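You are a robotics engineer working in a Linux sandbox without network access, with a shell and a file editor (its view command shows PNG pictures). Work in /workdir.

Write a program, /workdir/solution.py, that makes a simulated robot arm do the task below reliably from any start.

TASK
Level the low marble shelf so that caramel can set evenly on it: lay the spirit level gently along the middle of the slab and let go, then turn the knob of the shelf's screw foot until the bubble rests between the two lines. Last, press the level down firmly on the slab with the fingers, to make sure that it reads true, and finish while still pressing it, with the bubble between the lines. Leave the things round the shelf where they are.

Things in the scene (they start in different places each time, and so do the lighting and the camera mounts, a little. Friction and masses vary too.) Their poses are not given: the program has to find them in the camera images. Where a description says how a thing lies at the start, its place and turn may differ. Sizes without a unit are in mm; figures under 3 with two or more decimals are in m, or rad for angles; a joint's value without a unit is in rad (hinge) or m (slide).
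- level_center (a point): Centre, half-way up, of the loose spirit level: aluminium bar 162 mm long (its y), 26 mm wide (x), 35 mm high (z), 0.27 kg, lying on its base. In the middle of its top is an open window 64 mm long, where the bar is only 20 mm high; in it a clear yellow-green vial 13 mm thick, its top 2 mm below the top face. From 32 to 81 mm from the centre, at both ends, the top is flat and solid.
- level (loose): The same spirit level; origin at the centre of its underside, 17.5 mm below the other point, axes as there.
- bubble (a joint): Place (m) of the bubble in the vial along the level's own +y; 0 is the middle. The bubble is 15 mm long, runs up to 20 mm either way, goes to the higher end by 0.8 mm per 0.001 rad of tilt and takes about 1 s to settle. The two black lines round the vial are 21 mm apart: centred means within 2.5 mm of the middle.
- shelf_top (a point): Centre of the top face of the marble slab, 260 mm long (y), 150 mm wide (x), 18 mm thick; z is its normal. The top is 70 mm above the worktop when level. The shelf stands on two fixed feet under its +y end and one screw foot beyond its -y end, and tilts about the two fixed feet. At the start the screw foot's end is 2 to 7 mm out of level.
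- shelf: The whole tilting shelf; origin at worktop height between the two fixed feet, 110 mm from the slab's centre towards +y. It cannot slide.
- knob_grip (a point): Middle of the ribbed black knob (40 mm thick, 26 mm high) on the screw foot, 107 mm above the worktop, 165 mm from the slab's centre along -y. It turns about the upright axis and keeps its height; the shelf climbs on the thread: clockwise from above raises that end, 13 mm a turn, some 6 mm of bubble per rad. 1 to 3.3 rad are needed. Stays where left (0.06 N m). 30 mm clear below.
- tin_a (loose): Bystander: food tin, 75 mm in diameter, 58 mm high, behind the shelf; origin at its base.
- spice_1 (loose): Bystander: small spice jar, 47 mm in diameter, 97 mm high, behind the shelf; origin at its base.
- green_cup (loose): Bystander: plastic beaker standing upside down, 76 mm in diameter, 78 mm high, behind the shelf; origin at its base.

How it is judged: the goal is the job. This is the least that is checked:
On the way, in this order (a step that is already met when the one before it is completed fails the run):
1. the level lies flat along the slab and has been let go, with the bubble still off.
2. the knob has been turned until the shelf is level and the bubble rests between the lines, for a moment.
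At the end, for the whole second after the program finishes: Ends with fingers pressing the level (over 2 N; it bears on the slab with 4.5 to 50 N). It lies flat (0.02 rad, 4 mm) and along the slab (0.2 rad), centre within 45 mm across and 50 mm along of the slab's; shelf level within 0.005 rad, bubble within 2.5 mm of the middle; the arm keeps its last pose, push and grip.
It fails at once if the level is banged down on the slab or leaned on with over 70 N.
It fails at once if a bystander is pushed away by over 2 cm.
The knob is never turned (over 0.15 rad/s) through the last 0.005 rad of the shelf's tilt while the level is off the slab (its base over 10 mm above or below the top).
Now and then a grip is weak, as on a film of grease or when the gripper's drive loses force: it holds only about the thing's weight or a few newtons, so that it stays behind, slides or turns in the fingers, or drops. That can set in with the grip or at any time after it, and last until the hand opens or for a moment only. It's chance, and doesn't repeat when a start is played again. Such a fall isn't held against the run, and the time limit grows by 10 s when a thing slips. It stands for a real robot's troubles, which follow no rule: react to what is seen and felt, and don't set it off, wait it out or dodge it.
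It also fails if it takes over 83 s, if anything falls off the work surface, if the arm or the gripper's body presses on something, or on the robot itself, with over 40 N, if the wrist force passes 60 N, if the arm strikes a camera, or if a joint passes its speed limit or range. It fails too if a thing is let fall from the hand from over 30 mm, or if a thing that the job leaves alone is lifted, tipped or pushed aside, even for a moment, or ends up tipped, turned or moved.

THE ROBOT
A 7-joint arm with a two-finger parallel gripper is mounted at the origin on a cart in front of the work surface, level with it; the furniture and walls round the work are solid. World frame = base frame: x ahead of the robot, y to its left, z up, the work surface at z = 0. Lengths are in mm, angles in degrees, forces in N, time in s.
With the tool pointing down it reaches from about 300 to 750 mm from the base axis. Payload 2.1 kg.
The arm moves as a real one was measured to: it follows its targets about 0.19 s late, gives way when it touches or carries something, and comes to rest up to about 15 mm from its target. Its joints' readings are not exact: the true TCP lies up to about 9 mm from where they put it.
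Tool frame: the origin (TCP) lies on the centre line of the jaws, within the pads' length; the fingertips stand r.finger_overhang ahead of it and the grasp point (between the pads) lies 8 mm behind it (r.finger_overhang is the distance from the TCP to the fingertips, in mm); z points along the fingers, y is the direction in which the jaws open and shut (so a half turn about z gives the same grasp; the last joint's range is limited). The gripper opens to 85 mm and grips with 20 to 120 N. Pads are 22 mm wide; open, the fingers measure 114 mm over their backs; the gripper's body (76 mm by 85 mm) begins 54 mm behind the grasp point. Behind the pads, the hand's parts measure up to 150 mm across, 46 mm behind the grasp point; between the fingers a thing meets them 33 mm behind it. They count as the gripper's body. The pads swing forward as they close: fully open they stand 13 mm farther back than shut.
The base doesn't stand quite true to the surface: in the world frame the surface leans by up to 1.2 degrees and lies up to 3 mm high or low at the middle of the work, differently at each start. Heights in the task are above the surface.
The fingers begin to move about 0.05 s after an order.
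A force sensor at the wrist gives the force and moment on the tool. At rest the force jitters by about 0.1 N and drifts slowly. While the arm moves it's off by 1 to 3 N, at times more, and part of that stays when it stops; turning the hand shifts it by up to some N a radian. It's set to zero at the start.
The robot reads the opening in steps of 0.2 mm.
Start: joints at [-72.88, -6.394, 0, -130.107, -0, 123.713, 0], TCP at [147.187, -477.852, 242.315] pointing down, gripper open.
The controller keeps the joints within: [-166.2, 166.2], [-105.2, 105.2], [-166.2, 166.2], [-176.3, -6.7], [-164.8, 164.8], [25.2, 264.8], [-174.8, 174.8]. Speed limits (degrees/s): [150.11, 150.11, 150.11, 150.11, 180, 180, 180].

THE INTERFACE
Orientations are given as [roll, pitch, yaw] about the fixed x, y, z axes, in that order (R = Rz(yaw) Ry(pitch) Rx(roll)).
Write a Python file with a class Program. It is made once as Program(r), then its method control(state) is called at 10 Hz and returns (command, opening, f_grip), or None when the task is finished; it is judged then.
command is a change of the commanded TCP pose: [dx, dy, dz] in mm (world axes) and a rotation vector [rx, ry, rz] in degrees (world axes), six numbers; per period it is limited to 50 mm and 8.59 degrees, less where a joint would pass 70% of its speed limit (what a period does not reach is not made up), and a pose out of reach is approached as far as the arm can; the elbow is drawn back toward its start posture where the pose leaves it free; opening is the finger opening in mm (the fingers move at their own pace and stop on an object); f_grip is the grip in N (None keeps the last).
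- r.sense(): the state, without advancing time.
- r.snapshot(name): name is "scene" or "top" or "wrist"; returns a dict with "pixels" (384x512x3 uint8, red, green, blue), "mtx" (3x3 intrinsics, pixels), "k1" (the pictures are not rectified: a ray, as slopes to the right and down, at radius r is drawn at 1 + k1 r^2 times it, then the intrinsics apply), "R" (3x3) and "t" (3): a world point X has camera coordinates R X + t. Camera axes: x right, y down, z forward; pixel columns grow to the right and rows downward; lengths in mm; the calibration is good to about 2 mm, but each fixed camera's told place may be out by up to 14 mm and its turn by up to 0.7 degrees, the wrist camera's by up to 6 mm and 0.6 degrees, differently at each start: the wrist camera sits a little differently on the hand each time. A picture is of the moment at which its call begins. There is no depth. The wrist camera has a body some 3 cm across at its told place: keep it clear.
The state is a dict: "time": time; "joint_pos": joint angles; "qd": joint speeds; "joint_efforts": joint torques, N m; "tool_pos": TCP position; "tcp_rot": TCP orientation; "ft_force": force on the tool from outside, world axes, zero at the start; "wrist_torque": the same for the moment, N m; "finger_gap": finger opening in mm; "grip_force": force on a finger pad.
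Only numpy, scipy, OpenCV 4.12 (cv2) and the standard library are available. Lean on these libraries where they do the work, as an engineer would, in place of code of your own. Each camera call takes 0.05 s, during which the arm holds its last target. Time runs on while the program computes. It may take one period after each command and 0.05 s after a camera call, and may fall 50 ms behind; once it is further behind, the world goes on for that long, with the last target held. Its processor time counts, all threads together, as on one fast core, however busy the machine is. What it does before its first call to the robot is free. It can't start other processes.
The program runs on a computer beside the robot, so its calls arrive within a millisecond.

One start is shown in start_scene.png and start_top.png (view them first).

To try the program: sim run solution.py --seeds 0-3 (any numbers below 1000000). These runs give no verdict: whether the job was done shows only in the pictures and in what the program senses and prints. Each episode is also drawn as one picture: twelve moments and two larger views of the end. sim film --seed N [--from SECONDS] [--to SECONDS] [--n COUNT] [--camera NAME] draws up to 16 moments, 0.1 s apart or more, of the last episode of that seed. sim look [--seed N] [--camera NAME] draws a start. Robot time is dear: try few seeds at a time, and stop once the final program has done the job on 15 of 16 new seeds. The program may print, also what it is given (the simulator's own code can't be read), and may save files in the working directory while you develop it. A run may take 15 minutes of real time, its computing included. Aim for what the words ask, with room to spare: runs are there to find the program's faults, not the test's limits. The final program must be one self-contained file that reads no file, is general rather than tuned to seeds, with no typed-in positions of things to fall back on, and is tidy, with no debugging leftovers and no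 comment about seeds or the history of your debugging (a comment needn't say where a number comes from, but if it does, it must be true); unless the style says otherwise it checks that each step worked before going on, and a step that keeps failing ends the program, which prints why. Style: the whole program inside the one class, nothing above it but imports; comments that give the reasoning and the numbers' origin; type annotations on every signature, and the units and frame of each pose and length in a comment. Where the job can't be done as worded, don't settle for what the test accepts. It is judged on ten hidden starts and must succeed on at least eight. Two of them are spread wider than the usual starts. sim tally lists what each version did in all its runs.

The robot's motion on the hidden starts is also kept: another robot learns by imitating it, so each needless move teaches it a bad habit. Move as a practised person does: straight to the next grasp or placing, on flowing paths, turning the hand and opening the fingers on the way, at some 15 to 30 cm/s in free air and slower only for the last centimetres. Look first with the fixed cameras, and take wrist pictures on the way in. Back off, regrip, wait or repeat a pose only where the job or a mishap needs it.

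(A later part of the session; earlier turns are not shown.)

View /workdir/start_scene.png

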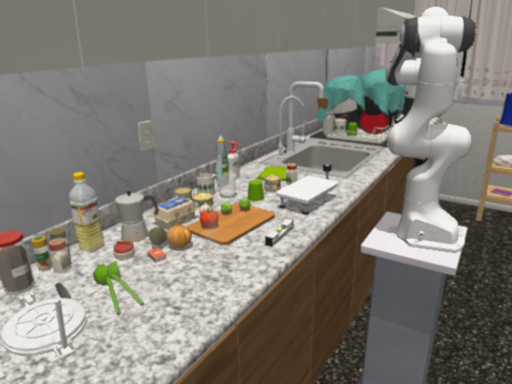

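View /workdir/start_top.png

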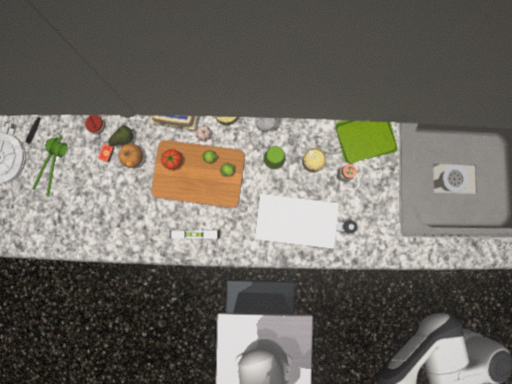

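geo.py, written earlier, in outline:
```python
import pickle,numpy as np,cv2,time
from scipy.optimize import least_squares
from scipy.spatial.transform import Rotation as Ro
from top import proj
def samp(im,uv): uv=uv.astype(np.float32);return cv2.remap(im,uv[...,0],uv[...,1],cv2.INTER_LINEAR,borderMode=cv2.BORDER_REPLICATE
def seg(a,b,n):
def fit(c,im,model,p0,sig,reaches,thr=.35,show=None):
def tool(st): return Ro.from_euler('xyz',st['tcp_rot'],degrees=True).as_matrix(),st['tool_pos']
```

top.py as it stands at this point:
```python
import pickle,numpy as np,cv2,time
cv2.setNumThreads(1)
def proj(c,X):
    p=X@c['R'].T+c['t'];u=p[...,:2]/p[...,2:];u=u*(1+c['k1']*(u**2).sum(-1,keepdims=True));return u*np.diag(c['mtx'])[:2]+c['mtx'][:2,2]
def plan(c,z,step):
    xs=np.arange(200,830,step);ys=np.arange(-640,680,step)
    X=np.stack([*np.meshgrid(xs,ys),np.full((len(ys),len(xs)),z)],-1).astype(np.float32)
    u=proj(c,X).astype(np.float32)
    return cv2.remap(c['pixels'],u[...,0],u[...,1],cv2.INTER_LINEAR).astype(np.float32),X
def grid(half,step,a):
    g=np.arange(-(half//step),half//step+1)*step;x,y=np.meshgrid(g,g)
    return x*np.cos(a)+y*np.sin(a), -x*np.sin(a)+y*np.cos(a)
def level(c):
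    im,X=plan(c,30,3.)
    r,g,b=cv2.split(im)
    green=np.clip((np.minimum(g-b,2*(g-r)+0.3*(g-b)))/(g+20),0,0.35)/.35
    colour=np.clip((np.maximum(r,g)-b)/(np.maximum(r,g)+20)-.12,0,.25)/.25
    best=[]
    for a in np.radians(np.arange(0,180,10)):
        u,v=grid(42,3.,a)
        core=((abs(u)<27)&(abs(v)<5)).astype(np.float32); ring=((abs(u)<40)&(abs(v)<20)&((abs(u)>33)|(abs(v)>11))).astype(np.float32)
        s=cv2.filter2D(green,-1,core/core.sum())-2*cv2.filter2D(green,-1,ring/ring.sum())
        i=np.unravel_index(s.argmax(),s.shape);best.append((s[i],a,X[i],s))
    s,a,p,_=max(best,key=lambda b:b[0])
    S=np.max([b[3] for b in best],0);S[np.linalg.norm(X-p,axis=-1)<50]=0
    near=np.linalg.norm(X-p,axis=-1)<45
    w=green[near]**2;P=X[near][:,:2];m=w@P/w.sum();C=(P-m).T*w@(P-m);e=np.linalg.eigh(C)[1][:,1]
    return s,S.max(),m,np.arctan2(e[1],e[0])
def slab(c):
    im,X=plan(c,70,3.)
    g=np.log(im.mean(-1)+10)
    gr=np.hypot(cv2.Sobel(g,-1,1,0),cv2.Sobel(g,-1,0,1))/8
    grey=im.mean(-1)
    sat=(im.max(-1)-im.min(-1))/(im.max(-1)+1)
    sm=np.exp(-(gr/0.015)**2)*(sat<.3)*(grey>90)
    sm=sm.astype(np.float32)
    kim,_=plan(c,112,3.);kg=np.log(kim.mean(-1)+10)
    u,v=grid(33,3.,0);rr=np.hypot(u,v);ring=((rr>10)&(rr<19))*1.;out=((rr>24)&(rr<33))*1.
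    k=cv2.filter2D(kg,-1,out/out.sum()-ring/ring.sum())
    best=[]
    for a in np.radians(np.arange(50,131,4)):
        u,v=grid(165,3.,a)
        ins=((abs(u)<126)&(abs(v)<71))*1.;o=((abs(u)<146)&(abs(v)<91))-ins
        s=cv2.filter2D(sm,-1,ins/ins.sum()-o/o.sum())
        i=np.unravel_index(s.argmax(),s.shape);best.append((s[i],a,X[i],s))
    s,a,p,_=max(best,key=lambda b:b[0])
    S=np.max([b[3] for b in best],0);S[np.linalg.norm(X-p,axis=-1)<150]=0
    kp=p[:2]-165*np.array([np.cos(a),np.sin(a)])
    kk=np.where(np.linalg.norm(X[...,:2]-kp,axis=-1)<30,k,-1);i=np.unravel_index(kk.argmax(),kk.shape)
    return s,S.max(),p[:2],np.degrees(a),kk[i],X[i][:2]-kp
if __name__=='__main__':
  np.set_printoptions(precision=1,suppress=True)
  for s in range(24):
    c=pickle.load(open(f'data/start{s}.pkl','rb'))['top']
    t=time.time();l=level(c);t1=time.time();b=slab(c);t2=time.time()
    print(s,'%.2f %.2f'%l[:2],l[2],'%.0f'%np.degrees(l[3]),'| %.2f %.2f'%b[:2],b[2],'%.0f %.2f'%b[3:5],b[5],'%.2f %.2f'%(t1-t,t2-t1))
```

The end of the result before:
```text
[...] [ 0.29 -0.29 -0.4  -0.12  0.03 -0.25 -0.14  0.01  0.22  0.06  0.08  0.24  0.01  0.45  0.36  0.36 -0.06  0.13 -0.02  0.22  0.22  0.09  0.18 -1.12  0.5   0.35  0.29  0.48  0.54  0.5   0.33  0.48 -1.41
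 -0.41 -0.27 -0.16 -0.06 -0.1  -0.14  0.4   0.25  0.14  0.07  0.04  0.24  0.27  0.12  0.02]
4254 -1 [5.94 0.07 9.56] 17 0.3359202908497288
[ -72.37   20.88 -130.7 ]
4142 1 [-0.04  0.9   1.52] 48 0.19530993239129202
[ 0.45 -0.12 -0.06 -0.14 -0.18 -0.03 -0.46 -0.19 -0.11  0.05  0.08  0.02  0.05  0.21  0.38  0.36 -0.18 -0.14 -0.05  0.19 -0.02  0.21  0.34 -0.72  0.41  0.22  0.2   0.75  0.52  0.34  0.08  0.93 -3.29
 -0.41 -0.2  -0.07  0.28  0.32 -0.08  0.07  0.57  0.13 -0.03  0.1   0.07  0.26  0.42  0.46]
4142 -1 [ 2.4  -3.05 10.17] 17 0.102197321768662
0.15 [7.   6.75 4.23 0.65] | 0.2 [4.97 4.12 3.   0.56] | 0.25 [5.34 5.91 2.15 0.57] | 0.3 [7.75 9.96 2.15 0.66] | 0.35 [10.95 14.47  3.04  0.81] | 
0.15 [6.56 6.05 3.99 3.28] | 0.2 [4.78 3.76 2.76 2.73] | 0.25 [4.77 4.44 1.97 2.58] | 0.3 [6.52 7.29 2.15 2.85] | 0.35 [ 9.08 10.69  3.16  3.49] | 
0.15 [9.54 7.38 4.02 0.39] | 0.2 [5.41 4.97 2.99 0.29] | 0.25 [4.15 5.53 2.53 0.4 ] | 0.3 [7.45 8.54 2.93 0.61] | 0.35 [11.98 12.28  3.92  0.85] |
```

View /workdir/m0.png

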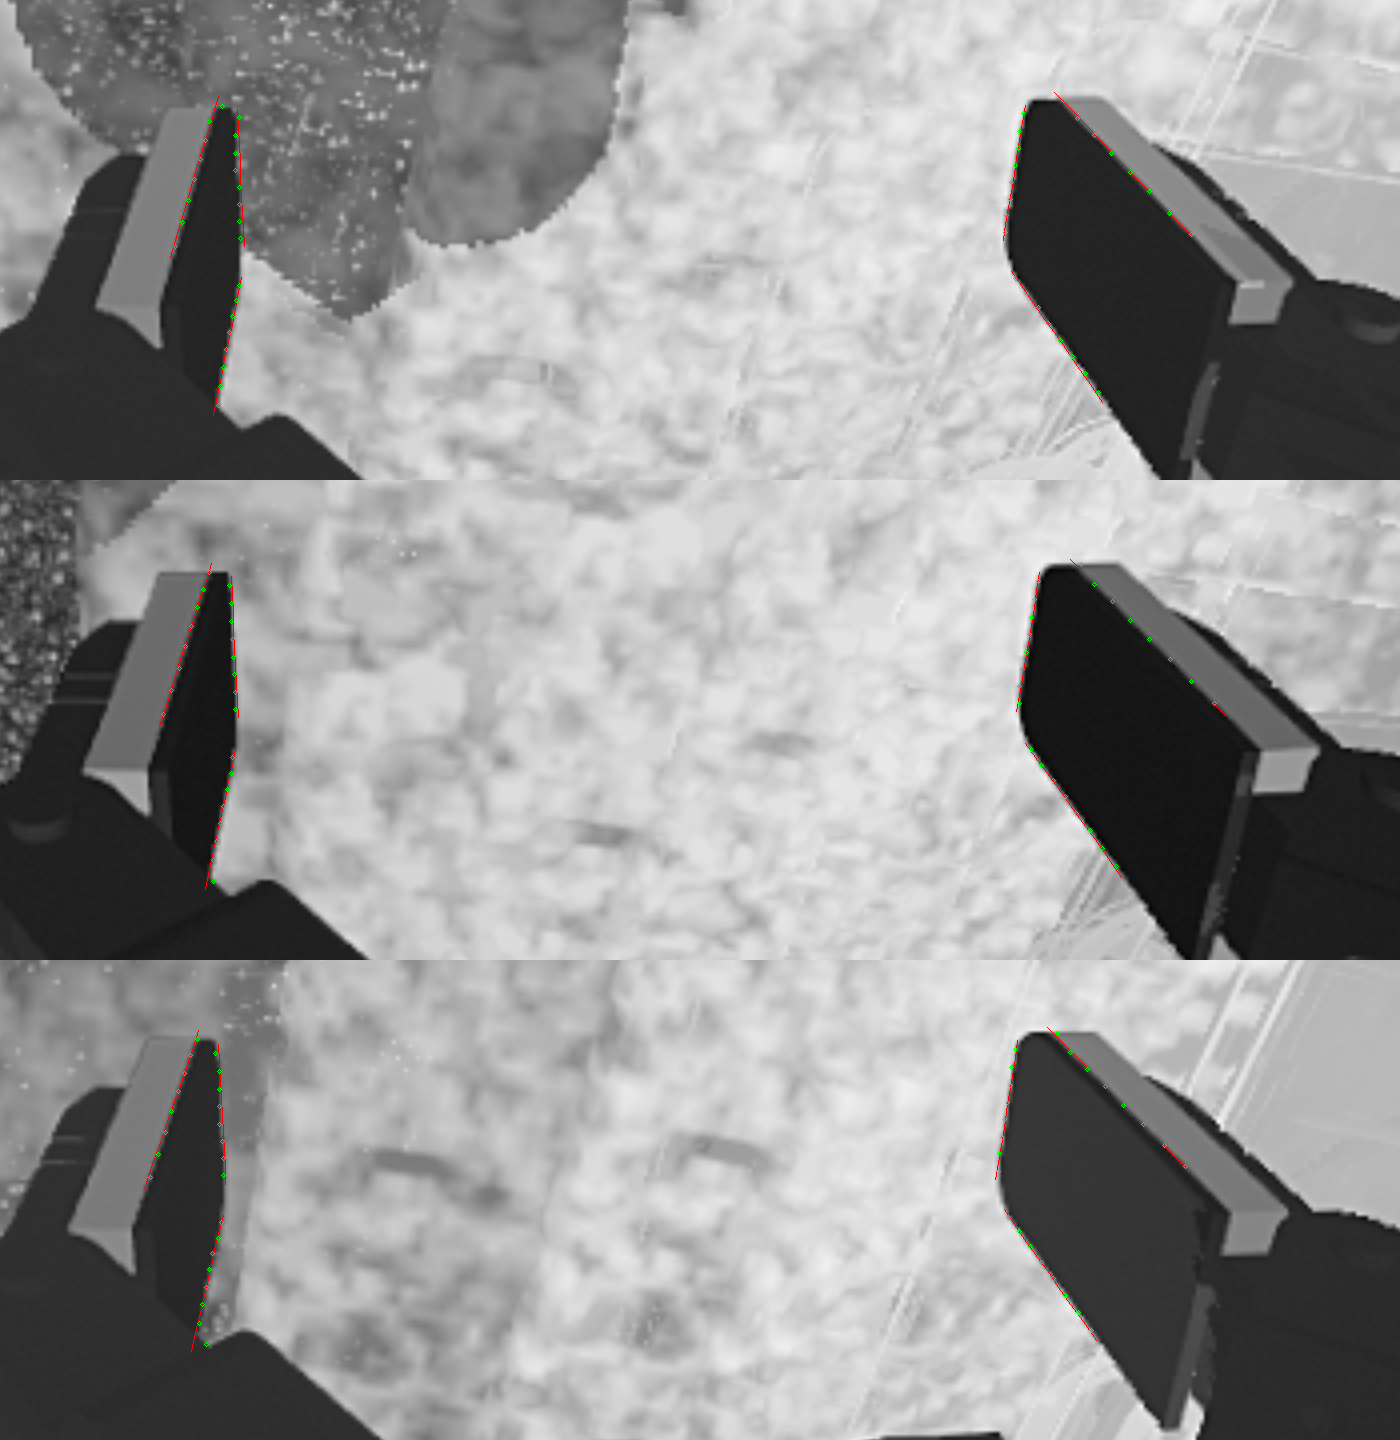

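```bash
cd /workdir; cat > geo2.py <<'E'
from geo import *
Q={4307:[-3.47,2.64,.57],4254:[-.42,2.47,3.56],4142:[-.04,.9,1.52]}
rows=[]
for i in Q:
    log,pics,l,b=pickle.load(open(f'data/fly{i}.pkl','rb'))
    for st,c in pics:
        R,p=tool(st);c['t']=c['t']-c['R']@R@Q[i]
    # knob disc blobs
    obs=[]
    for st,c in pics[4:12]:
        g=c['pixels'].max(-1);n,lab,stt,cen=cv2.connectedComponentsWithStats((g>60).astype(np.uint8))
        for j in range(1,n):
            x,y,w,h,a=stt[j]
            if 250<a<1200 and .7<a/w/h<.85 and .75<w/h<1.3 and x>150: obs.append((c,cen[j],st))
    o=least_squares(lambda X:np.concatenate([proj(c,X)-u for c,u,_ in obs]),[500,-280,120],loss='cauchy');print('disc',len(obs),o.x,abs(o.fun).max())
    a=np.linspace(0,2*np.pi,25);C=np.c_[np.cos(a),np.sin(a),0*a];C=np.stack([C[:-1],C[1:]],1)
    for c,u,st in obs:
        q,res,*_=fit(c,c['pixels'].max(-1).astype(np.float32),lambda q:C*q[2]+[q[0],q[1],o.x[2]],[*o.x[:2],8.5],100.,(4,2));print(q,len(res),np.median(abs(res)))
    # level: vial centroid via bubble-free rings; search z for best multi-view agreement
    a=l[3];d=np.array([np.cos(a),np.sin(a),0]);e=np.array([-d[1],d[0],0])
    obs=[]
    for st,c in pics[17:28]:
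        im=c['pixels'].astype(int);gm=((im[...,1]-im[...,2]>50)&(im[...,1]>im[...,0]+8)).astype(np.uint8)
        u,v=np.meshgrid(np.arange(-110,110,.2),np.arange(-30,30,.2));X=np.r_[l[2],33]+u[...,None]*d+v[...,None]*e
        obs.append(samp(c['pixels'],proj(c,X))[...,::-1])
    rows.append(np.vstack([obs[k][50:250] for k in (1,2,3,5,7,9)]))
cv2.imwrite('m0.png',np.hstack(rows[:2]))
E
python3 geo2.py
```

View /workdir/m0.png

```text
disc 7 [ 497.03 -282.7   114.83] 3.880450241190289
[ 496.09 -280.24    8.55] 24 0.19218396810357868
[ 497.09 -281.75    8.66] 24 0.18254905883098693
[ 497.04 -282.92    8.7 ] 24 0.1605447251785045
[ 496.98 -282.81    8.69] 24 0.09609077472780424
[ 496.95 -282.83    8.7 ] 24 0.1594196751658582
[ 496.98 -282.83    8.69] 24 0.14861697315870354
[ 497.35 -283.84    8.76] 24 0.17973648276653575
disc 8 [ 461.05 -303.93  118.97] 3.894854535254069
[ 460.21 -301.98    8.49] 24 0.11695432371624798
[ 460.97 -303.17    8.54] 24 0.08944235609592852
[ 461.01 -304.12    8.61] 24 0.07164003023821951
[ 460.96 -303.99    8.61] 24 0.06869442490580625
[ 460.96 -304.07    8.6 ] 24 0.09225466750751911
[ 460.96 -304.03    8.59] 24 0.08602389526243268
[ 461.41 -304.78    8.66] 24 0.16439607911194828
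[ 462.59 -307.42    8.78] 24 0.1851934431040486
disc 8 [ 588.6  -415.05  124.11] 4.138416216124199
[ 587.97 -413.56    8.56] 24 0.11693524473426026
[ 588.71 -414.68    8.56] 24 0.13401006941522656
[ 588.55 -415.19    8.55] 24 0.09745040205716254
[ 588.47 -415.14    8.55] 24 0.12015507241891296
[ 588.49 -415.2     8.52] 24 0.13204426842836742
[ 588.48 -415.18    8.52] 24 0.1361669346463568
[ 588.9  -415.93    8.61] 24 0.10646575239243547
[ 589.88 -418.82    8.78] 24 0.10273711365085092
```

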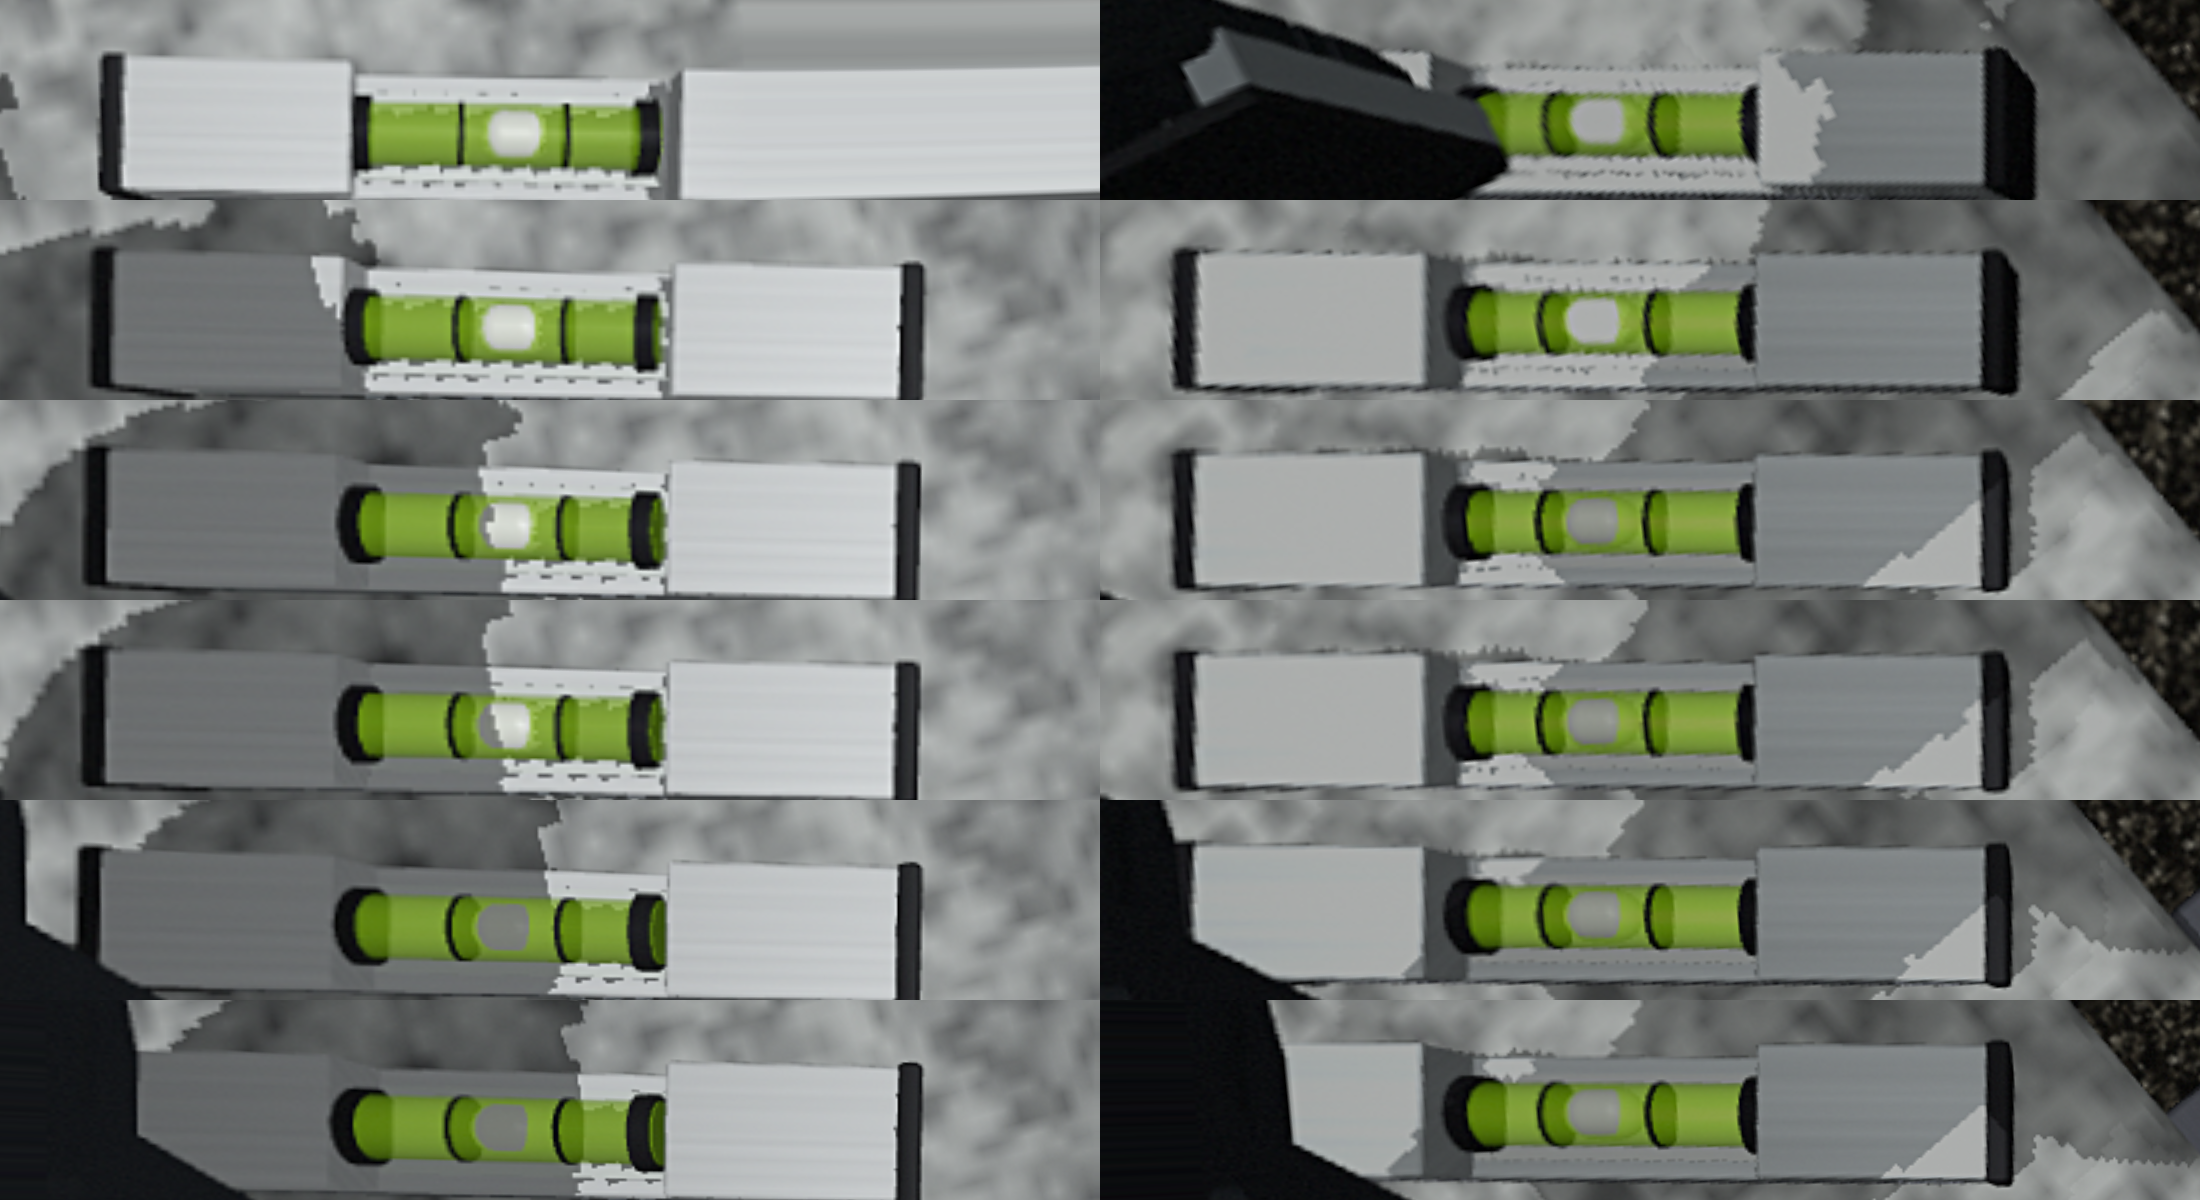

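```bash
cd /workdir; cat > solution.py <<'E'
from typing import Any, Callable, Generator, Optional, Sequence

import cv2
import numpy as np
from scipy.optimize import least_squares
from scipy.spatial.transform import Rotation


class Program:
    """Lay the level on the slab, read it, turn the knob by that much, press the level."""

    Command = tuple[list[float], float, float]
    Steps = Generator[Command, None, Any]

    class Failure(Exception):
        """A step that keeps failing."""

    LEVEL_HEIGHT = 35.0
    SLAB_HEIGHT = 70.0
    KNOB_TOP = 120.0
    KNOB_OFFSET = 165.0
    BUBBLE_PER_DEG = 800 * 13 / 360 / 275
    LAG = 0.23
    SPEED = 270.0
    TURN_RATE = 70.0

    def __init__(self, r: Any) -> None:
        cv2.setNumThreads(1)
        self.r = r
        self.state = r.sense()
        self.origin = np.r_[self.state["tool_pos"], self.state["tcp_rot"][2]]
        self.strokes = []
        self.sent_pos = self.origin[:3].copy()
        self.sent_rot = self.pointing_down(self.origin[3])
        self.trim = np.zeros(6)
        self.trim_gain = np.full(6, 0.18)
        self.opening, self.grip = 85.0, 35.0
        self.mount_shift = np.zeros(3)
        self.steps = self.job()

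    def control(self, state: dict) -> Optional[Command]:
        self.state = state
        try:
            return next(self.steps, None)
        except self.Failure as failure:
            print(f"Stopped: {failure}")
            return None

    # ------------------------------------------------------------------ job
    def job(self) -> Steps:
        level, slab, knob = self.survey()
        seen = yield from self.approach_level(level, slab)
        slab[:3] += np.r_[seen[:2] - level[:2], seen[2]]
        knob += np.r_[seen[:2] - level[:2], seen[2]]
        yield from self.close_on(26)
        level = yield from self.lay_level(slab)
        knob[2] = level[2] + self.KNOB_TOP - self.SLAB_HEIGHT
        first = True
        bubble = None
        for _ in range(4):
            level, bubble, knob = yield from self.turn_knob(level, knob, slab[3], bubble)
            level, bubble = yield from self.return_to_level(level, slab[3])
            if abs(bubble) < 1.3:
                yield from self.press(level)
                return
        raise self.Failure("no")

    def approach_level(self, level, slab) -> Steps:
        here = self.goal()
        low, high = self.yaw_range(level)
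        yaws = [y for y in level[3] + 180 * np.arange(-2, 3) if low < y < high]
        yaw = min(yaws, key=lambda y: abs(y - here[3]) + abs(y - (slab[3] - 180)))
        span = max(self.duration(level[1] - here[1], self.SPEED), self.duration(yaw - here[3], self.TURN_RATE) / 0.9)
        end = self.now() + span
        self.glide(0.6 * span, x=level[0])
        self.glide(span, y=level[1])
        self.glide(0.9 * span, yaw=yaw)
        self.glide(0.55 * span + 0.3, delay=0.45 * span, z=135)
        shots = []
        for moment in np.linspace(end - 0.7 * span, end - 0.3 * span, 5):
            yield from self.until(moment)
            shots.append(self.r.snapshot("wrist"))
        self.calibrate_mount(shots)
        self.opening = 50.0
        yield from self.until(end - 0.1)
        seen = np.r_[level[:3], yaw]
        for k in range(5):
            found = self.see_level(self.look(), seen, 50)
            if found is not None:
                break
            yield from self.until(self.now() + 0.2)
        else:
            raise self.Failure("level not seen")
        seen = found
        self.glide(0.6, x=seen[0], y=seen[1], yaw=seen[3])
        self.glide(1.4, z=seen[2] + 16)
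        end = self.now() + 1.4
        yield from self.until(self.now() + 0.45)
        found = self.see_level(self.look(), seen, 12)
        if found is not None:
            seen = found
            self.glide(0.5, x=seen[0], y=seen[1], z=seen[2] + 16, yaw=seen[3])
        yield from self.until(end + self.LAG)
        yield from self.settle(1.5)
        return seen

    def close_on(self, width) -> Steps:
        self.opening = 0.0
        self.trim_gain[:] = 0
        yield self.step()
        for _ in range(12):
            gap = self.state["finger_gap"]
            yield self.step()
            if gap - self.state["finger_gap"] < 0.5:
                break
        return abs(self.state["finger_gap"] - width) < 4

    def lay_level(self, slab) -> Steps:
        here = self.goal()
        yaw = slab[3] - 180
        hang = 16.0
        self.trim_gain[:] = 0.18
        span = max(self.duration(np.linalg.norm(slab[:2] - here[:2]), self.SPEED), self.duration(yaw - here[3], self.TURN_RATE))
        end = self.now() + 0.4 + span
        self.glide(1.0, z=here[2] + 125)
        self.glide(span, delay=0.4, x=slab[0], y=slab[1], yaw=yaw)
        self.glide(0.9, delay=span - 0.2, z=slab[2] + hang + 14)
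        forces = []
        while self.now() < end - 0.1:
            forces.append(self.state["ft_force"][2])
            if len(forces) % 3 == 0:
                self.look()
            yield self.step()
        rest = np.median(forces[-8:])
        yield from self.touch_down(rest + 4.5, 25, 40)
        yield from self.push(rest + 7, 0.3)
        level = np.r_[self.state["tool_pos"] - [0, 0, hang], yaw]
        yield from self.release(62)
        return level

    def touch_down(self, force, speed, depth) -> Steps:
        self.glide(depth / speed + 0.3, z=self.goal()[2] - depth, ramp=0.3)
        end = self.now() + depth / speed + 0.6
        while self.state["ft_force"][2] < force:
            if self.now() > end:
                return False
            yield self.step()
        self.halt()
        self.origin[2] = min(self.origin[2] + speed * 0.15, self.state["tool_pos"][2])
        self.trim_gain[:] = 0
        return True

    def push(self, force, seconds) -> Steps:
        end = self.now() + seconds
        while self.now() < end:
            self.origin[2] -= np.clip(0.12 * (force - self.state["ft_force"][2]), -2, 1.5)
            yield self.step()

    def release(self, opening) -> Steps:
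        gap = self.state["finger_gap"]
        self.opening = opening
        for _ in range(10):
            yield self.step()
            if self.state["finger_gap"] > gap + 4:
                break
        self.trim_gain[:] = 0.18

    def turn_knob(self, level, knob, heading, bubble) -> Steps:
        self.opening = 64.0
        start = self.now()
        self.glide(0.8, z=knob[2] + 35)
        self.glide(1.4, delay=0.3, x=knob[0], y=knob[1])
        if bubble is None:
            for moment in (0.4, 0.7, 1.0):
                yield from self.until(start + moment)
                shot = self.look()
                found = self.see_level(shot, level, 12)
                if found is not None:
                    level = found
                    bubble = self.read_bubble(shot, level, heading)
        turn = -bubble / self.BUBBLE_PER_DEG
        low, high = self.yaw_range(knob)
        yaw = np.clip(self.goal()[3], low - min(turn, 0), high - max(turn, 0))
        span = self.duration(yaw - self.goal()[3], self.TURN_RATE)
        self.glide(span, yaw=yaw)
        yield from self.until(max(start + 1.6, self.now() + span - 0.5))
        for k in range(5):
            found = self.see_knob(self.look(), knob, 30)
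            if found is not None:
                break
            yield from self.until(self.now() + 0.2)
        else:
            raise self.Failure("knob not seen")
        knob = found
        self.glide(0.5, x=knob[0], y=knob[1])
        self.glide(1.0, z=knob[2] - 13)
        end = self.now() + 1.0
        yield from self.until(self.now() + 0.5)
        found = self.see_knob(self.look(), knob, 10)
        if found is not None:
            knob = found
            self.glide(0.4, x=knob[0], y=knob[1], z=knob[2] - 13)
        yield from self.until(end + self.LAG)
        yield from self.settle(1.2)
        yield from self.close_on(40)
        span = self.duration(turn, self.TURN_RATE)
        self.trim_gain[:] = [0.1, 0.1, 0.1, 0.1, 0.1, 0.1]
        self.glide(span, yaw=yaw + turn)
        yield from self.until(self.now() + span + self.LAG)
        yield from self.release(62)
        return level, bubble, knob

    def return_to_level(self, level, heading) -> Steps:
        here = self.goal()
        low, high = self.yaw_range(level)
        yaw = min((y for y in level[3] + 180 * np.arange(-2, 3) if low < y < high), key=lambda y: abs(y - here[3]))
        level = np.r_[level[:3], yaw]
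        spot = level[:2] + 55 * self.along(yaw)
        span = max(self.duration(np.linalg.norm(spot - here[:2]), 200), self.duration(yaw - here[3], self.TURN_RATE))
        end = self.now() + 0.4 + span
        self.glide(0.6, z=here[2] + 42)
        self.glide(span, delay=0.4, x=spot[0], y=spot[1], yaw=yaw)
        yield from self.until(self.now() + 0.7)
        self.opening = 0.0
        yield from self.until(end - 0.1)
        for k in range(5):
            shot = self.look()
            found = self.see_level(shot, level, 15)
            if found is not None:
                return found, self.read_bubble(shot, found, heading)
            yield from self.until(self.now() + 0.2)
        raise self.Failure("level lost")

    def press(self, level) -> Steps:
        spot = level[:2] + 55 * self.along(level[3])
        self.glide(0.5, x=spot[0], y=spot[1])
        self.glide(0.7, z=level[2] + self.LEVEL_HEIGHT + self.r.finger_overhang + 6)
        forces = []
        for _ in range(4):
            forces.append(self.state["ft_force"][2])
            yield self.step()
        rest = np.median(forces)
        yield from self.touch_down(rest + 3, 18, 25)
        yield from self.push(rest + 15, 1.5)
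        shot = self.look()
        found = self.see_level(shot, level, 12)
        if found is not None:
            self.read_bubble(shot, found, level[3])

    # --------------------------------------------------------------- motion
    def now(self) -> float:
        return self.state["time"]

    @staticmethod
    def along(yaw: float) -> np.ndarray:
        return np.array([np.cos(np.radians(yaw)), np.sin(np.radians(yaw))])

    @staticmethod
    def pointing_down(yaw: float) -> Rotation:
        return Rotation.from_euler("xyz", [180, 0, yaw], degrees=True)

    @staticmethod
    def yaw_range(place: np.ndarray) -> tuple[float, float]:
        bearing = np.degrees(np.arctan2(place[1], place[0]))
        return bearing - 166, bearing + 166

    @staticmethod
    def duration(distance: float, speed: float) -> float:
        cruise = abs(distance) / speed
        return max(0.3, cruise + 0.6 if cruise > 0.6 else 2 * np.sqrt(0.6 * cruise))

    def goal(self) -> np.ndarray:
        return self.origin + sum(stroke[0] for stroke in self.strokes)

    def glide(self, seconds, delay=0.0, ramp=0.6, **target) -> None:
        goal = self.goal()
        change = np.array([target.get(axis, old) - old for axis, old in zip(("x", "y", "z", "yaw"), goal)])
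        self.strokes.append((change, self.now() + delay, seconds, min(ramp, seconds / 2)))

    def reference(self, time: float) -> np.ndarray:
        pose = self.origin.copy()
        for change, start, seconds, ramp in self.strokes:
            t = min(max(time - start, 0.0), seconds)
            edge = min(t, seconds - t)
            done = edge - ramp / 2 if edge > ramp else (edge - ramp / np.pi * np.sin(np.pi * edge / ramp)) / 2
            share = done / (seconds - ramp)
            pose += change * (share if t < seconds / 2 else 1 - share)
        return pose

    def halt(self) -> None:
        self.origin, self.strokes = self.reference(self.now()), []

    def error(self, pose: np.ndarray) -> np.ndarray:
        turn = self.pointing_down(pose[3]) * Rotation.from_euler("xyz", self.state["tcp_rot"], degrees=True).inv()
        return np.r_[pose[:3] - self.state["tool_pos"], turn.as_rotvec(degrees=True)]

    def step(self) -> Command:
        self.state = self.r.sense()
        due, pose = self.reference(self.now() - self.LAG), self.reference(self.now() + 0.1)
        rush = np.linalg.norm(pose - due) / 25
        self.trim += self.trim_gain / (1 + rush ** 2) * self.error(due)
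        self.trim = np.clip(self.trim, -np.repeat([20, 3], 3), np.repeat([20, 3], 3))
        shift = pose[:3] + self.trim[:3] - self.sent_pos
        wanted = Rotation.from_rotvec(self.trim[3:], degrees=True) * self.pointing_down(pose[3])
        turn = (wanted * self.sent_rot.inv()).as_rotvec(degrees=True)
        shift *= 45 / max(45, np.linalg.norm(shift))
        turn *= 8.5 / max(8.5, np.linalg.norm(turn))
        self.sent_pos += shift
        self.sent_rot = Rotation.from_rotvec(turn, degrees=True) * self.sent_rot
        return [*shift, *turn], self.opening, self.grip

    def until(self, time: float) -> Steps:
        while self.now() < time - 0.05:
            yield self.step()

    def settle(self, tolerance: float) -> Steps:
        for _ in range(8):
            if np.abs(self.error(self.goal())[:3]).max() < tolerance:
                return
            yield self.step()

    # --------------------------------------------------------------- vision
    @staticmethod
    def project(shot: dict, points: np.ndarray) -> np.ndarray:
        seen = points @ shot["R"].T + shot["t"]
        slopes = seen[..., :2] / seen[..., 2:]
        slopes = slopes * (1 + shot["k1"] * np.minimum((slopes ** 2).sum(-1, keepdims=True), 2.0))
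        return slopes * np.diag(shot["mtx"])[:2] + shot["mtx"][:2, 2]

    @staticmethod
    def sample(image: np.ndarray, pixels: np.ndarray) -> np.ndarray:
        return cv2.remap(image, pixels.astype(np.float32), None, cv2.INTER_LINEAR, borderMode=cv2.BORDER_REPLICATE)

    def search(self, shot, feature, pattern, size, centre, reach, step, yaws):
        def ticks(half):
            return step * np.arange(-(half // step), half // step + 1)
        xs, ys = ticks(reach[0] + size), ticks(reach[1] + size)
        grid = np.dstack([*np.meshgrid(xs, ys), np.zeros((len(ys), len(xs)))]) + centre[:3]
        plan = self.sample(feature, self.project(shot, grid))
        x, y = np.meshgrid(ticks(size), ticks(size))
        best = (-np.inf, None)
        for yaw in yaws:
            c, s = self.along(yaw)
            plus, minus = pattern(np.abs(c * x + s * y), np.abs(c * y - s * x))
            kernel = (plus / plus.sum() - minus / minus.sum()).astype(np.float32)
            _, score, _, (col, row) = cv2.minMaxLoc(cv2.matchTemplate(plan, kernel, cv2.TM_CCORR))
            if score > best[0]:
                best = score, np.r_[grid[row + len(x) // 2, col + len(x) // 2], yaw]
        return best

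    def search_vial(self, shot, guess, reach, step, yaws):
        red, green, blue = cv2.split(shot["pixels"].astype(np.float32))
        lime = np.minimum(green - blue, 2 * (green - red) + 0.3 * (green - blue)) / (green + 20)
        score, pose = self.search(
            shot, np.clip(lime / 0.35, 0, 1),
            lambda u, v: ((u < 27) & (v < 6), (u < 38) & (v < 18) & ((u > 32) | (v > 9))),
            42, guess[:3] + [0, 0, 27], reach, step, yaws)
        return score, pose - [0, 0, 27, 0]

    def search_knob(self, shot, guess, reach, step, hub):
        darkness = -np.log(shot["pixels"].max(-1) + np.float32(10))
        def pattern(u, v):
            radius = np.hypot(u, v)
            return (radius > 11) & (radius < 18), radius < 7 if hub else (radius > 24) & (radius < 32)
        score, pose = self.search(shot, darkness, pattern, 32, guess, (reach, reach), step, [0])
        return score, pose[:3]

    def survey(self):
        shot = self.r.snapshot("top")
        middle, reach = np.array([500.0, 0, 0]), (250, 620)
        score, level = self.search_vial(shot, middle, reach, 4, range(0, 180, 15))
        score, level = self.search_vial(shot, level, (8, 8), 1.5, level[3] + np.arange(-12, 13, 3))
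        self.scores = [score]
        pixels = shot["pixels"].astype(np.float32)
        grey = np.log(pixels.mean(-1) + 10)
        slope = np.hypot(cv2.Sobel(grey, -1, 1, 0), cv2.Sobel(grey, -1, 0, 1)) / 8
        plain = np.exp(-(slope / 0.016) ** 2) * (pixels.min(-1) > 0.7 * pixels.max(-1))
        def pattern(u, v):
            inside = (u < 126) & (v < 71)
            return inside, (u < 146) & (v < 91) & ~inside
        _, slab = self.search(shot, plain, pattern, 174, middle + [0, 0, self.SLAB_HEIGHT], reach, 6, range(30, 151, 6))
        score, slab = self.search(shot, plain, pattern, 174, slab, (10, 10), 2, slab[3] + np.arange(-4, 5))
        self.scores.append(score)
        score, knob = self.search_knob(shot, np.r_[slab[:2] - self.KNOB_OFFSET * self.along(slab[3]), 112], 20, 1.5, False)
        self.scores.append(score)
        knob[2] = self.KNOB_TOP
        return level, slab, knob

    def look(self) -> dict:
        self.state = self.r.sense()
        shot = self.r.snapshot("wrist")
        hand = Rotation.from_euler("xyz", self.state["tcp_rot"], degrees=True)
        return dict(shot, t=shot["t"] - shot["R"] @ hand.apply(self.mount_shift), gap=self.state["finger_gap"])

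    @staticmethod
    def chain(points) -> np.ndarray:
        points = np.asarray(points, float)
        return np.stack([points[:-1], points[1:]], axis=1)

    def fit_edges(self, shot, image, channel, model, guess, spread, reaches, visible=None):
        params = guess
        rows = np.arange(len(channel))[:, None]
        for reach in reaches:
            ends = self.project(shot, model(params))
            middle, tangent = ends.mean(1), ends[:, 1] - ends[:, 0]
            normal = tangent[:, ::-1] * [1, -1] / np.linalg.norm(tangent, axis=1, keepdims=True)
            offsets = np.arange(-reach - 2.5, reach + 2.6, 0.5)
            profile = np.atleast_3d(self.sample(image, middle[:, None] + normal[:, None] * offsets[:, None]))[rows[:, 0], :, channel]
            rise = np.log((profile[:, 8:-2] + 10) / (profile[:, 2:-8] + 10))
            near = rise.argmax(1)[:, None] + np.arange(1, 10)
            weight = np.maximum(profile[rows, near + 1] - profile[rows, near - 1], 0) ** 2 + 1e-6
            target = middle + normal * ((weight * offsets[near]).sum(1) / weight.sum(1))[:, None]
            used = (rise.max(1) > 0.3) & ((middle > 3) & (middle < [508, 380])).all(1)
            if visible:
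                used &= visible(middle)
            def misses(trial):
                return ((self.project(shot, model(trial)).mean(1) - target) * normal).sum(1)
            params = least_squares(lambda trial: np.r_[misses(trial)[used], (trial - guess) / spread], params,
                                   loss="cauchy", f_scale=max(0.7, reach / 4), max_nfev=6).x
        return params, used & (np.abs(misses(params)) < 1.5)

    def calibrate_mount(self, shots) -> None:
        self.state = self.r.sense()
        shot = self.r.snapshot("wrist")
        hand = Rotation.from_euler("xyz", self.state["tcp_rot"], degrees=True).as_matrix()
        shot = dict(shot, R=shot["R"] @ hand, t=shot["R"] @ self.state["tool_pos"] + shot["t"])
        image = np.max([s["pixels"] for s in shots + [shot]], axis=0)
        image = np.maximum.reduce(cv2.split(image)).astype(np.float32)
        y, tip = self.state["finger_gap"] / 2, self.r.finger_overhang - 13
        sides = [([9, -y, tip], [-8, -y, tip]), ([11, -y, tip - 25], [11, -y, tip - 3]),
                 ([-11, -y - 1.5, tip - 3], [-11, -y - 1.5, tip - 32])]
        pad = np.concatenate([self.chain(np.linspace(a, b, 9)) for a, b in sides])
        pads = np.concatenate([pad, pad[:, ::-1] * [1, -1, 1]])
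        shift, matched = self.fit_edges(shot, image, np.zeros(len(pads), int), lambda s: pads - s, np.zeros(3), 10.0, (16, 8, 4, 2))
        self.note("mount", shift, matched.mean())
        if matched.mean() > 0.6 and np.linalg.norm(shift) < 10:
            self.mount_shift = shift

    def note(self, *a): pass

    def on_level(self, pose, points):
        c, s = self.along(pose[3])
        return points @ np.array([[c, s, 0], [-s, c, 0], [0, 0, 1]]) + pose[:3]

    def see_level(self, shot, guess, reach):
        score, pose = self.search_vial(shot, guess, (reach, reach), 1.5, guess[3] + np.arange(-9, 10, 3))
        if score < 0.3:
            self.note("level: no vial", score)
            return None
        _, green, blue = cv2.split(shot["pixels"].astype(np.float32))
        image = cv2.merge([green, np.maximum(green - blue, 0)])
        def arc(u):
            return self.chain([[u, v, 26.5 + np.sqrt(6.7 ** 2 - v ** 2)] for v in (-3, -1, 1, 3)])
        half = np.concatenate([
            self.chain(np.linspace([77, -10, 35], [77, 10, 35], 9)), arc(10), arc(11)[:, ::-1],
            self.chain(np.linspace([24, 6.5, 26.5], [-24, 6.5, 26.5], 13))])
        edges = np.concatenate([half, half * [-1, -1, 1]])
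        channel = np.tile(np.repeat([0, 1], [14, 12]), 2)
        last_row = 325 if shot["gap"] > 40 else 232
        pose, matched = self.fit_edges(shot, image, channel, lambda p: self.on_level(p, edges), pose,
                                       np.array([10, 10, 10, 10.0]), (12, 5, 2), lambda px: px[:, 1] < last_row)
        self.note("level", pose, score, matched.reshape(2, -1)[:, :8].sum(1), matched.reshape(2, -1)[:, 8:14].sum(1), matched.reshape(2, -1)[:, 14:].sum(1))
        return pose if matched.sum() > 24 else None

    def read_bubble(self, shot, level, heading):
        u = np.arange(-28, 28.01, 0.1)
        strip = np.dstack([*np.meshgrid(u, np.linspace(-2, 2, 5)), np.full((5, len(u)), 33.0)])
        _, green, blue = self.sample(shot["pixels"].astype(np.float32), self.project(shot, self.on_level(level, strip))).mean(0).T
        dark = cv2.GaussianBlur(-np.log(green + 10)[None], (0, 0), 4)[0]
        pair = dark[:-210] + dark[210:]
        middle = u[105:-105][np.argmax(np.where(np.abs(u[105:-105]) < 3, pair, -np.inf))]
        pale = np.clip((blue / (green + 1) - 0.68) / 0.12, -1, 1)
        pale[np.abs(np.abs(u - middle) - 10.5) < 1.2] = 0
        pale[np.abs(u - middle) > 26] = 0
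        ends = np.r_[0, np.cumsum(pale)]
        gain = ends - np.minimum.accumulate(ends)
        stop = gain.argmax()
        start = ends[:stop + 1].argmin()
        place = (u[start] + u[stop - 1]) / 2 - middle
        self.note("bubble", place, middle, (stop - start) / 10, gain.max() / 10)
        return place * np.sign(self.along(level[3]) @ self.along(heading))

    def see_knob(self, shot, guess, reach):
        score, knob = self.search_knob(shot, guess, reach, 1.0, True)
        angles = np.linspace(0, 2 * np.pi, 33)
        rim = self.chain(8.9 * np.c_[np.cos(angles), np.sin(angles), 0 * angles])
        knob, matched = self.fit_edges(shot, shot["pixels"][..., 1].astype(np.float32), np.zeros(len(rim), int),
                                       lambda k: rim + k, knob, np.array([10, 10, 8.0]), (5, 2))
        self.note("knob", knob, score, matched.sum())
        return knob if score > 0.4 and matched.sum() > 22 else None
E
cat > dev_tail.py <<'E'


import pickle, time as _t
np.set_printoptions(precision=2, suppress=True, linewidth=200)
_P = Program
class _R:
    def __init__(s, r, p): s.r=r; s.p=p; s.finger_overhang=r.finger_overhang
    def sense(s): return s.r.sense()
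    def snapshot(s, n):
        st=s.r.sense(); c=s.r.snapshot(n); s.p.pics.append((n,st,c,getattr(s.p,'mount_shift',None))); return c
class Program(_P):
    def __init__(s, r):
        s.pics=[]; s.log=[]; s.notes=[]; super().__init__(_R(r,s))
    def note(s,*a):
        m='%.2f '%s.now()+' '.join('%.2f'%x if isinstance(x,(float,np.floating)) else str(x) for x in a); s.notes.append(m); print(m)
    def phase(s):
        g=s.steps; n=[]
        while g is not None and hasattr(g,'gi_code'): n.append(g.gi_code.co_name); g=g.gi_yieldfrom
        return '/'.join(n[1:])
    def control(s, st):
        try: c=super().control(st)
        except Exception:
            import traceback; print(traceback.format_exc()); c=None
        s.log.append((st,s.reference(st['time']-s.LAG),s.trim.copy(),s.phase(),c))
        if c is None:
            t=s.pics[0][2]; i='%.0f'%((-t['R'].T@t['t'])[0]*100); print('id',i,'F',st['ft_force'],'tcp',st['tool_pos'])
            pickle.dump((s.log,s.pics,s.notes),open('data/run%s.pkl'%i,'wb'))
        return c
E
cat > run.sh <<'E'
cat solution.py dev_tail.py > dev.py; sim run dev.py --seeds $1
E
cat > showlog.py <<'E'
import pickle,sys,numpy as np
np.set_printoptions(precision=1,suppress=True,linewidth=220,formatter={'float':lambda x:'%5.1f'%x})
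log,pics,notes=pickle.load(open(f'data/run{sys.argv[1]}.pkl','rb'))
a,b=(float(sys.argv[2]),float(sys.argv[3])) if len(sys.argv)>2 else (0,99)
for st,ref,tr,ph,c in log:
    if a<=st['time']<=b: print('%.2f'%st['time'],st['tool_pos'],'e',st['tool_pos']-ref[:3],(st['tcp_rot']-[180,0,ref[3]]+180)%360-180,'tz%.1f'%tr[2],'F',st['ft_force'],'M',st['wrist_torque']*10,'%.1f %.0f'%(st['finger_gap'],st['grip_force']),ph[-18:])
E
cat > offtop.py <<'E'
import pickle,numpy as np,time
from solution import Program
np.set_printoptions(precision=2,suppress=True)
for s in range(24):
    d=pickle.load(open(f'data/start{s}.pkl','rb'))
    class R:
        finger_overhang=11.
        def sense(_): return d['state']
        def snapshot(_,n): return d[n]
    p=Program(R());t=time.time();l,b,k=p.survey();v=b[:2]-k[:2]
    print(s,l,b,'%.1f %.1f'%(np.linalg.norm(v),np.degrees(np.arctan2(v[1],v[0]))-b[3]),np.array(getattr(p,'scores',0)),'%.2f'%(time.time()-t))
E
python3 offtop.py
```

```text
0 [420.  454.5   0.  105. ] [ 536. -110.   70.   79.] 165.6 -1.0 [0.73 0.73 1.09] 0.40
1 [388.  298.5   0.   81. ] [464. -78.  70.  90.] 163.5 1.1 [0.69 0.86 1.05] 0.32
2 [410.5 269.5   0.  123. ] [ 480. -170.   70.   95.] 166.6 0.5 [0.7  0.82 1.03] 0.32
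3 [382.5 255.    0.  126. ] [ 502. -212.   70.   92.] 163.5 -0.5 [0.67 0.87 0.74] 0.31
4 [424. 380.   0.  27.] [ 424. -114.   70.   80.] 160.3 0.2 [0.76 0.85 1.04] 0.31
5 [384.  333.5   0.   75. ] [418. -60.  70.  84.] 161.7 0.9 [0.71 0.86 0.8 ] 0.33
6 [398.5 270.5   0.   42. ] [ 470. -138.   70.   87.] 164.9 1.0 [0.69 0.87 0.65] 0.38
7 [412.  317.5   0.  156. ] [ 442. -178.   70.   96.] 161.9 -0.4 [0.73 0.87 0.92] 0.32
8 [414.5 237.5   0.  123. ] [436. -98.  70.  96.] 163.7 0.6 [0.71 0.86 0.92] 0.31
9 [500.  349.5   0.   90. ] [506. -68.  70.  96.] 165.2 0.5 [0.71 0.85 0.95] 0.34
10 [676.  205.5   0.   90. ] [ 428. -184.   70.   82.] 165.0 0.0 [0.58 0.81 0.8 ] 0.36
11 [386.5 384.    0.   63. ] [ 428. -122.   70.   90.] 165.0 -0.5 [0.75 0.76 1.09] 0.29
12 [376.  386.5   0.   99. ] [492. -82.  70.  93.] 161.9 -0.5 [0.73 0.88 0.85] 0.34
13 [476. 360.   0.  75.] [570. -74.  70.  84.] 165.0 -0.0 [0.67 0.84 0.61] 0.33
14 [378.5 421.5   0.   99. ] [412. -70.  70.  79.] 163.0 0.9 [0.69 0.81 0.57] 0.34
15 [676.  206.5   0.   90. ] [442. -66.  70. 101.] 165.0 0.0 [0.57 0.8  0.55] 0.35
16 [394.5 278.5   0.   90. ] [ 516. -124.   70.   87.] 163.6 -0.6 [0.77 0.89 0.85] 0.31
17 [368.  242.5   0.   63. ] [ 466. -100.   70.   88.] 160.6 -1.1 [0.7  0.73 0.73] 0.34
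18 [408.  325.5   0.   45. ] [450. -44.  70.  81.] 163.8 -0.6 [0.67 0.78 0.96] 0.31
19 [418.5 430.5   0.   54. ] [518. -60.  70.  80.] 163.5 -0.1 [0.7  0.84 0.84] 0.33
20 [378.5 225.5   0.  111. ] [ 584. -258.   70.   93.] 168.0 -0.1 [0.84 0.76 0.62] 0.34
21 [421.5 430.5   0.  171. ] [ 538. -224.   70.   80.] 164.7 0.5 [0.69 0.87 0.87] 0.32
22 [390.5 384.    0.  135. ] [ 408. -158.   70.   86.] 163.4 0.5 [0.73 0.87 0.88] 0.34
23 [418.5 301.5   0.  138. ] [ 550. -240.   70.   88.] 166.5 0.5 [0.74 0.79 0.98] 0.39
```

```bash
cd /workdir; python3 - <<'E'
s=open('solution.py').read()
s=s.replace("""            kernel = (plus / plus.sum() - minus / minus.sum()).astype(np.float32)
""","""            kernel = np.dstack([plus / plus.sum(), minus / -minus.sum()]).astype(np.float32)
            if plan.ndim == 2:
                kernel = kernel.sum(-1)
""")
s=s.replace("""        score, pose = self.search(
            shot, np.clip(lime / 0.35, 0, 1),""","""        coloured = 1 - blue / (np.maximum(red, green) + 1) - 0.2
        score, pose = self.search(
            shot, np.clip(cv2.merge([lime, coloured]) / 0.35, 0, 1),""")
open('solution.py','w').write(s)
E
python3 offtop.py | cut -c1-140; bash run.sh 0
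```

```text
0 [420.  454.5   0.  105. ] [ 536. -110.   70.   79.] 165.6 -1.0 [0.73 0.73 1.09] 1.01
1 [388.  298.5   0.   81. ] [464. -78.  70.  90.] 163.5 1.1 [0.76 0.86 1.05] 0.87
2 [410.5 269.5   0.  123. ] [ 480. -170.   70.   95.] 166.6 0.5 [0.72 0.82 1.03] 0.98
3 [382.5 255.    0.  126. ] [ 502. -212.   70.   92.] 163.5 -0.5 [0.67 0.87 0.74] 0.92
4 [424. 380.   0.  27.] [ 424. -114.   70.   80.] 160.3 0.2 [0.76 0.85 1.04] 0.82
5 [384.  333.5   0.   75. ] [418. -60.  70.  84.] 161.7 0.9 [0.72 0.86 0.8 ] 0.86
6 [398.5 270.5   0.   42. ] [ 470. -138.   70.   87.] 164.9 1.0 [0.69 0.87 0.65] 0.83
7 [412.  317.5   0.  156. ] [ 442. -178.   70.   96.] 161.9 -0.4 [0.74 0.87 0.92] 0.66
8 [414.5 237.5   0.  123. ] [436. -98.  70.  96.] 163.7 0.6 [0.72 0.86 0.92] 0.62
9 [500.  349.5   0.   90. ] [506. -68.  70.  96.] 165.2 0.5 [0.71 0.85 0.95] 0.61
10 [650.5  18.5   0.   48. ] [ 428. -184.   70.   82.] 165.0 0.0 [0.55 0.81 0.8 ] 0.61
11 [386.5 384.    0.   63. ] [ 428. -122.   70.   90.] 165.0 -0.5 [0.76 0.76 1.09] 0.67
12 [376.  386.5   0.   99. ] [492. -82.  70.  93.] 161.9 -0.5 [0.74 0.88 0.85] 0.77
13 [476. 360.   0.  75.] [570. -74.  70.  84.] 165.0 -0.0 [0.71 0.84 0.61] 0.94
14 [378.5 421.5   0.   99. ] [412. -70.  70.  79.] 163.0 0.9 [0.69 0.81 0.57] 0.88
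15 [676. -52.   0.   0.] [442. -66.  70. 101.] 165.0 0.0 [0.6  0.8  0.55] 0.81
16 [394.5 280.    0.   90. ] [ 516. -124.   70.   87.] 163.6 -0.6 [0.78 0.89 0.85] 0.82
17 [369.5 244.    0.   63. ] [ 466. -100.   70.   88.] 160.6 -1.1 [0.72 0.73 0.73] 0.69
18 [408.  325.5   0.   45. ] [450. -44.  70.  81.] 163.8 -0.6 [0.68 0.78 0.96] 0.74
19 [418.5 430.5   0.   54. ] [518. -60.  70.  80.] 163.5 -0.1 [0.7  0.84 0.84] 0.85
20 [378.5 225.5   0.  111. ] [ 584. -258.   70.   93.] 168.0 -0.1 [0.88 0.76 0.62] 0.87
21 [421.5 430.5   0.  171. ] [ 538. -224.   70.   80.] 164.7 0.5 [0.69 0.87 0.87] 0.80
22 [390.5 384.    0.  135. ] [ 408. -158.   70.   86.] 163.4 0.5 [0.73 0.87 0.88] 0.87
23 [418.5 301.5   0.  138. ] [ 550. -240.   70.   88.] 166.5 0.5 [0.74 0.79 0.98] 0.89
seed 0: ran (23.84 s, 0.19 s of it while the program computed)
  peaks (forces smoothed over 0.04 s; joint_speed as a share of its limit): {'wrist_N': 19.48, 'joint_speed': 0.39}
  printed:
    2.89 mount [-3.47  2.61  0.64] 0.98
    3.94 level [416.43 445.1    3.33 -72.97] 0.83 [8 8] [6 6] [12 12]
    4.39 level [416.49 444.8    2.82 -72.66] 0.82 [8 8] [6 6] [12 11]
    11.69 level [ 534.58 -125.15   67.14 -101.11] 0.83 [0 0] [0 0] [8 8]
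    11.94 level [ 536.51 -118.11   61.36 -100.77] 0.82 [0 7] [0 0] [11 10]
    11.94 bubble -13.25 2.90 10.40 7.91
    12.29 level [ 534.72 -118.93   65.74 -100.9 ] 0.84 [8 8] [6 0] [12 11]
    12.29 bubble -13.25 0.40 10.20 7.64
    12.84 knob [ 497.18 -284.85  112.18] 1.31 32
    13.29 knob [ 498.51 -284.38  110.77] 1.23 32
    19.74 level [ 534.78 -117.08   65.87 -100.88] 0.85 [0 0] [6 6] [12 12]
    19.74 bubble 0.05 0.00 10.40 10.16
    22.49 level [ 538.79 -115.81   67.54  -99.33] 0.83 [0 0] [6 6] [12 12]
    22.49 bubble 0.25 0.00 10.20 10.01
    id 43071 F [-1.71  0.02 10.56] tcp [ 525.3  -171.52  114.99]
seed 0 drawn, picture: /workdir/pics/film_28_0.png
1 run
```

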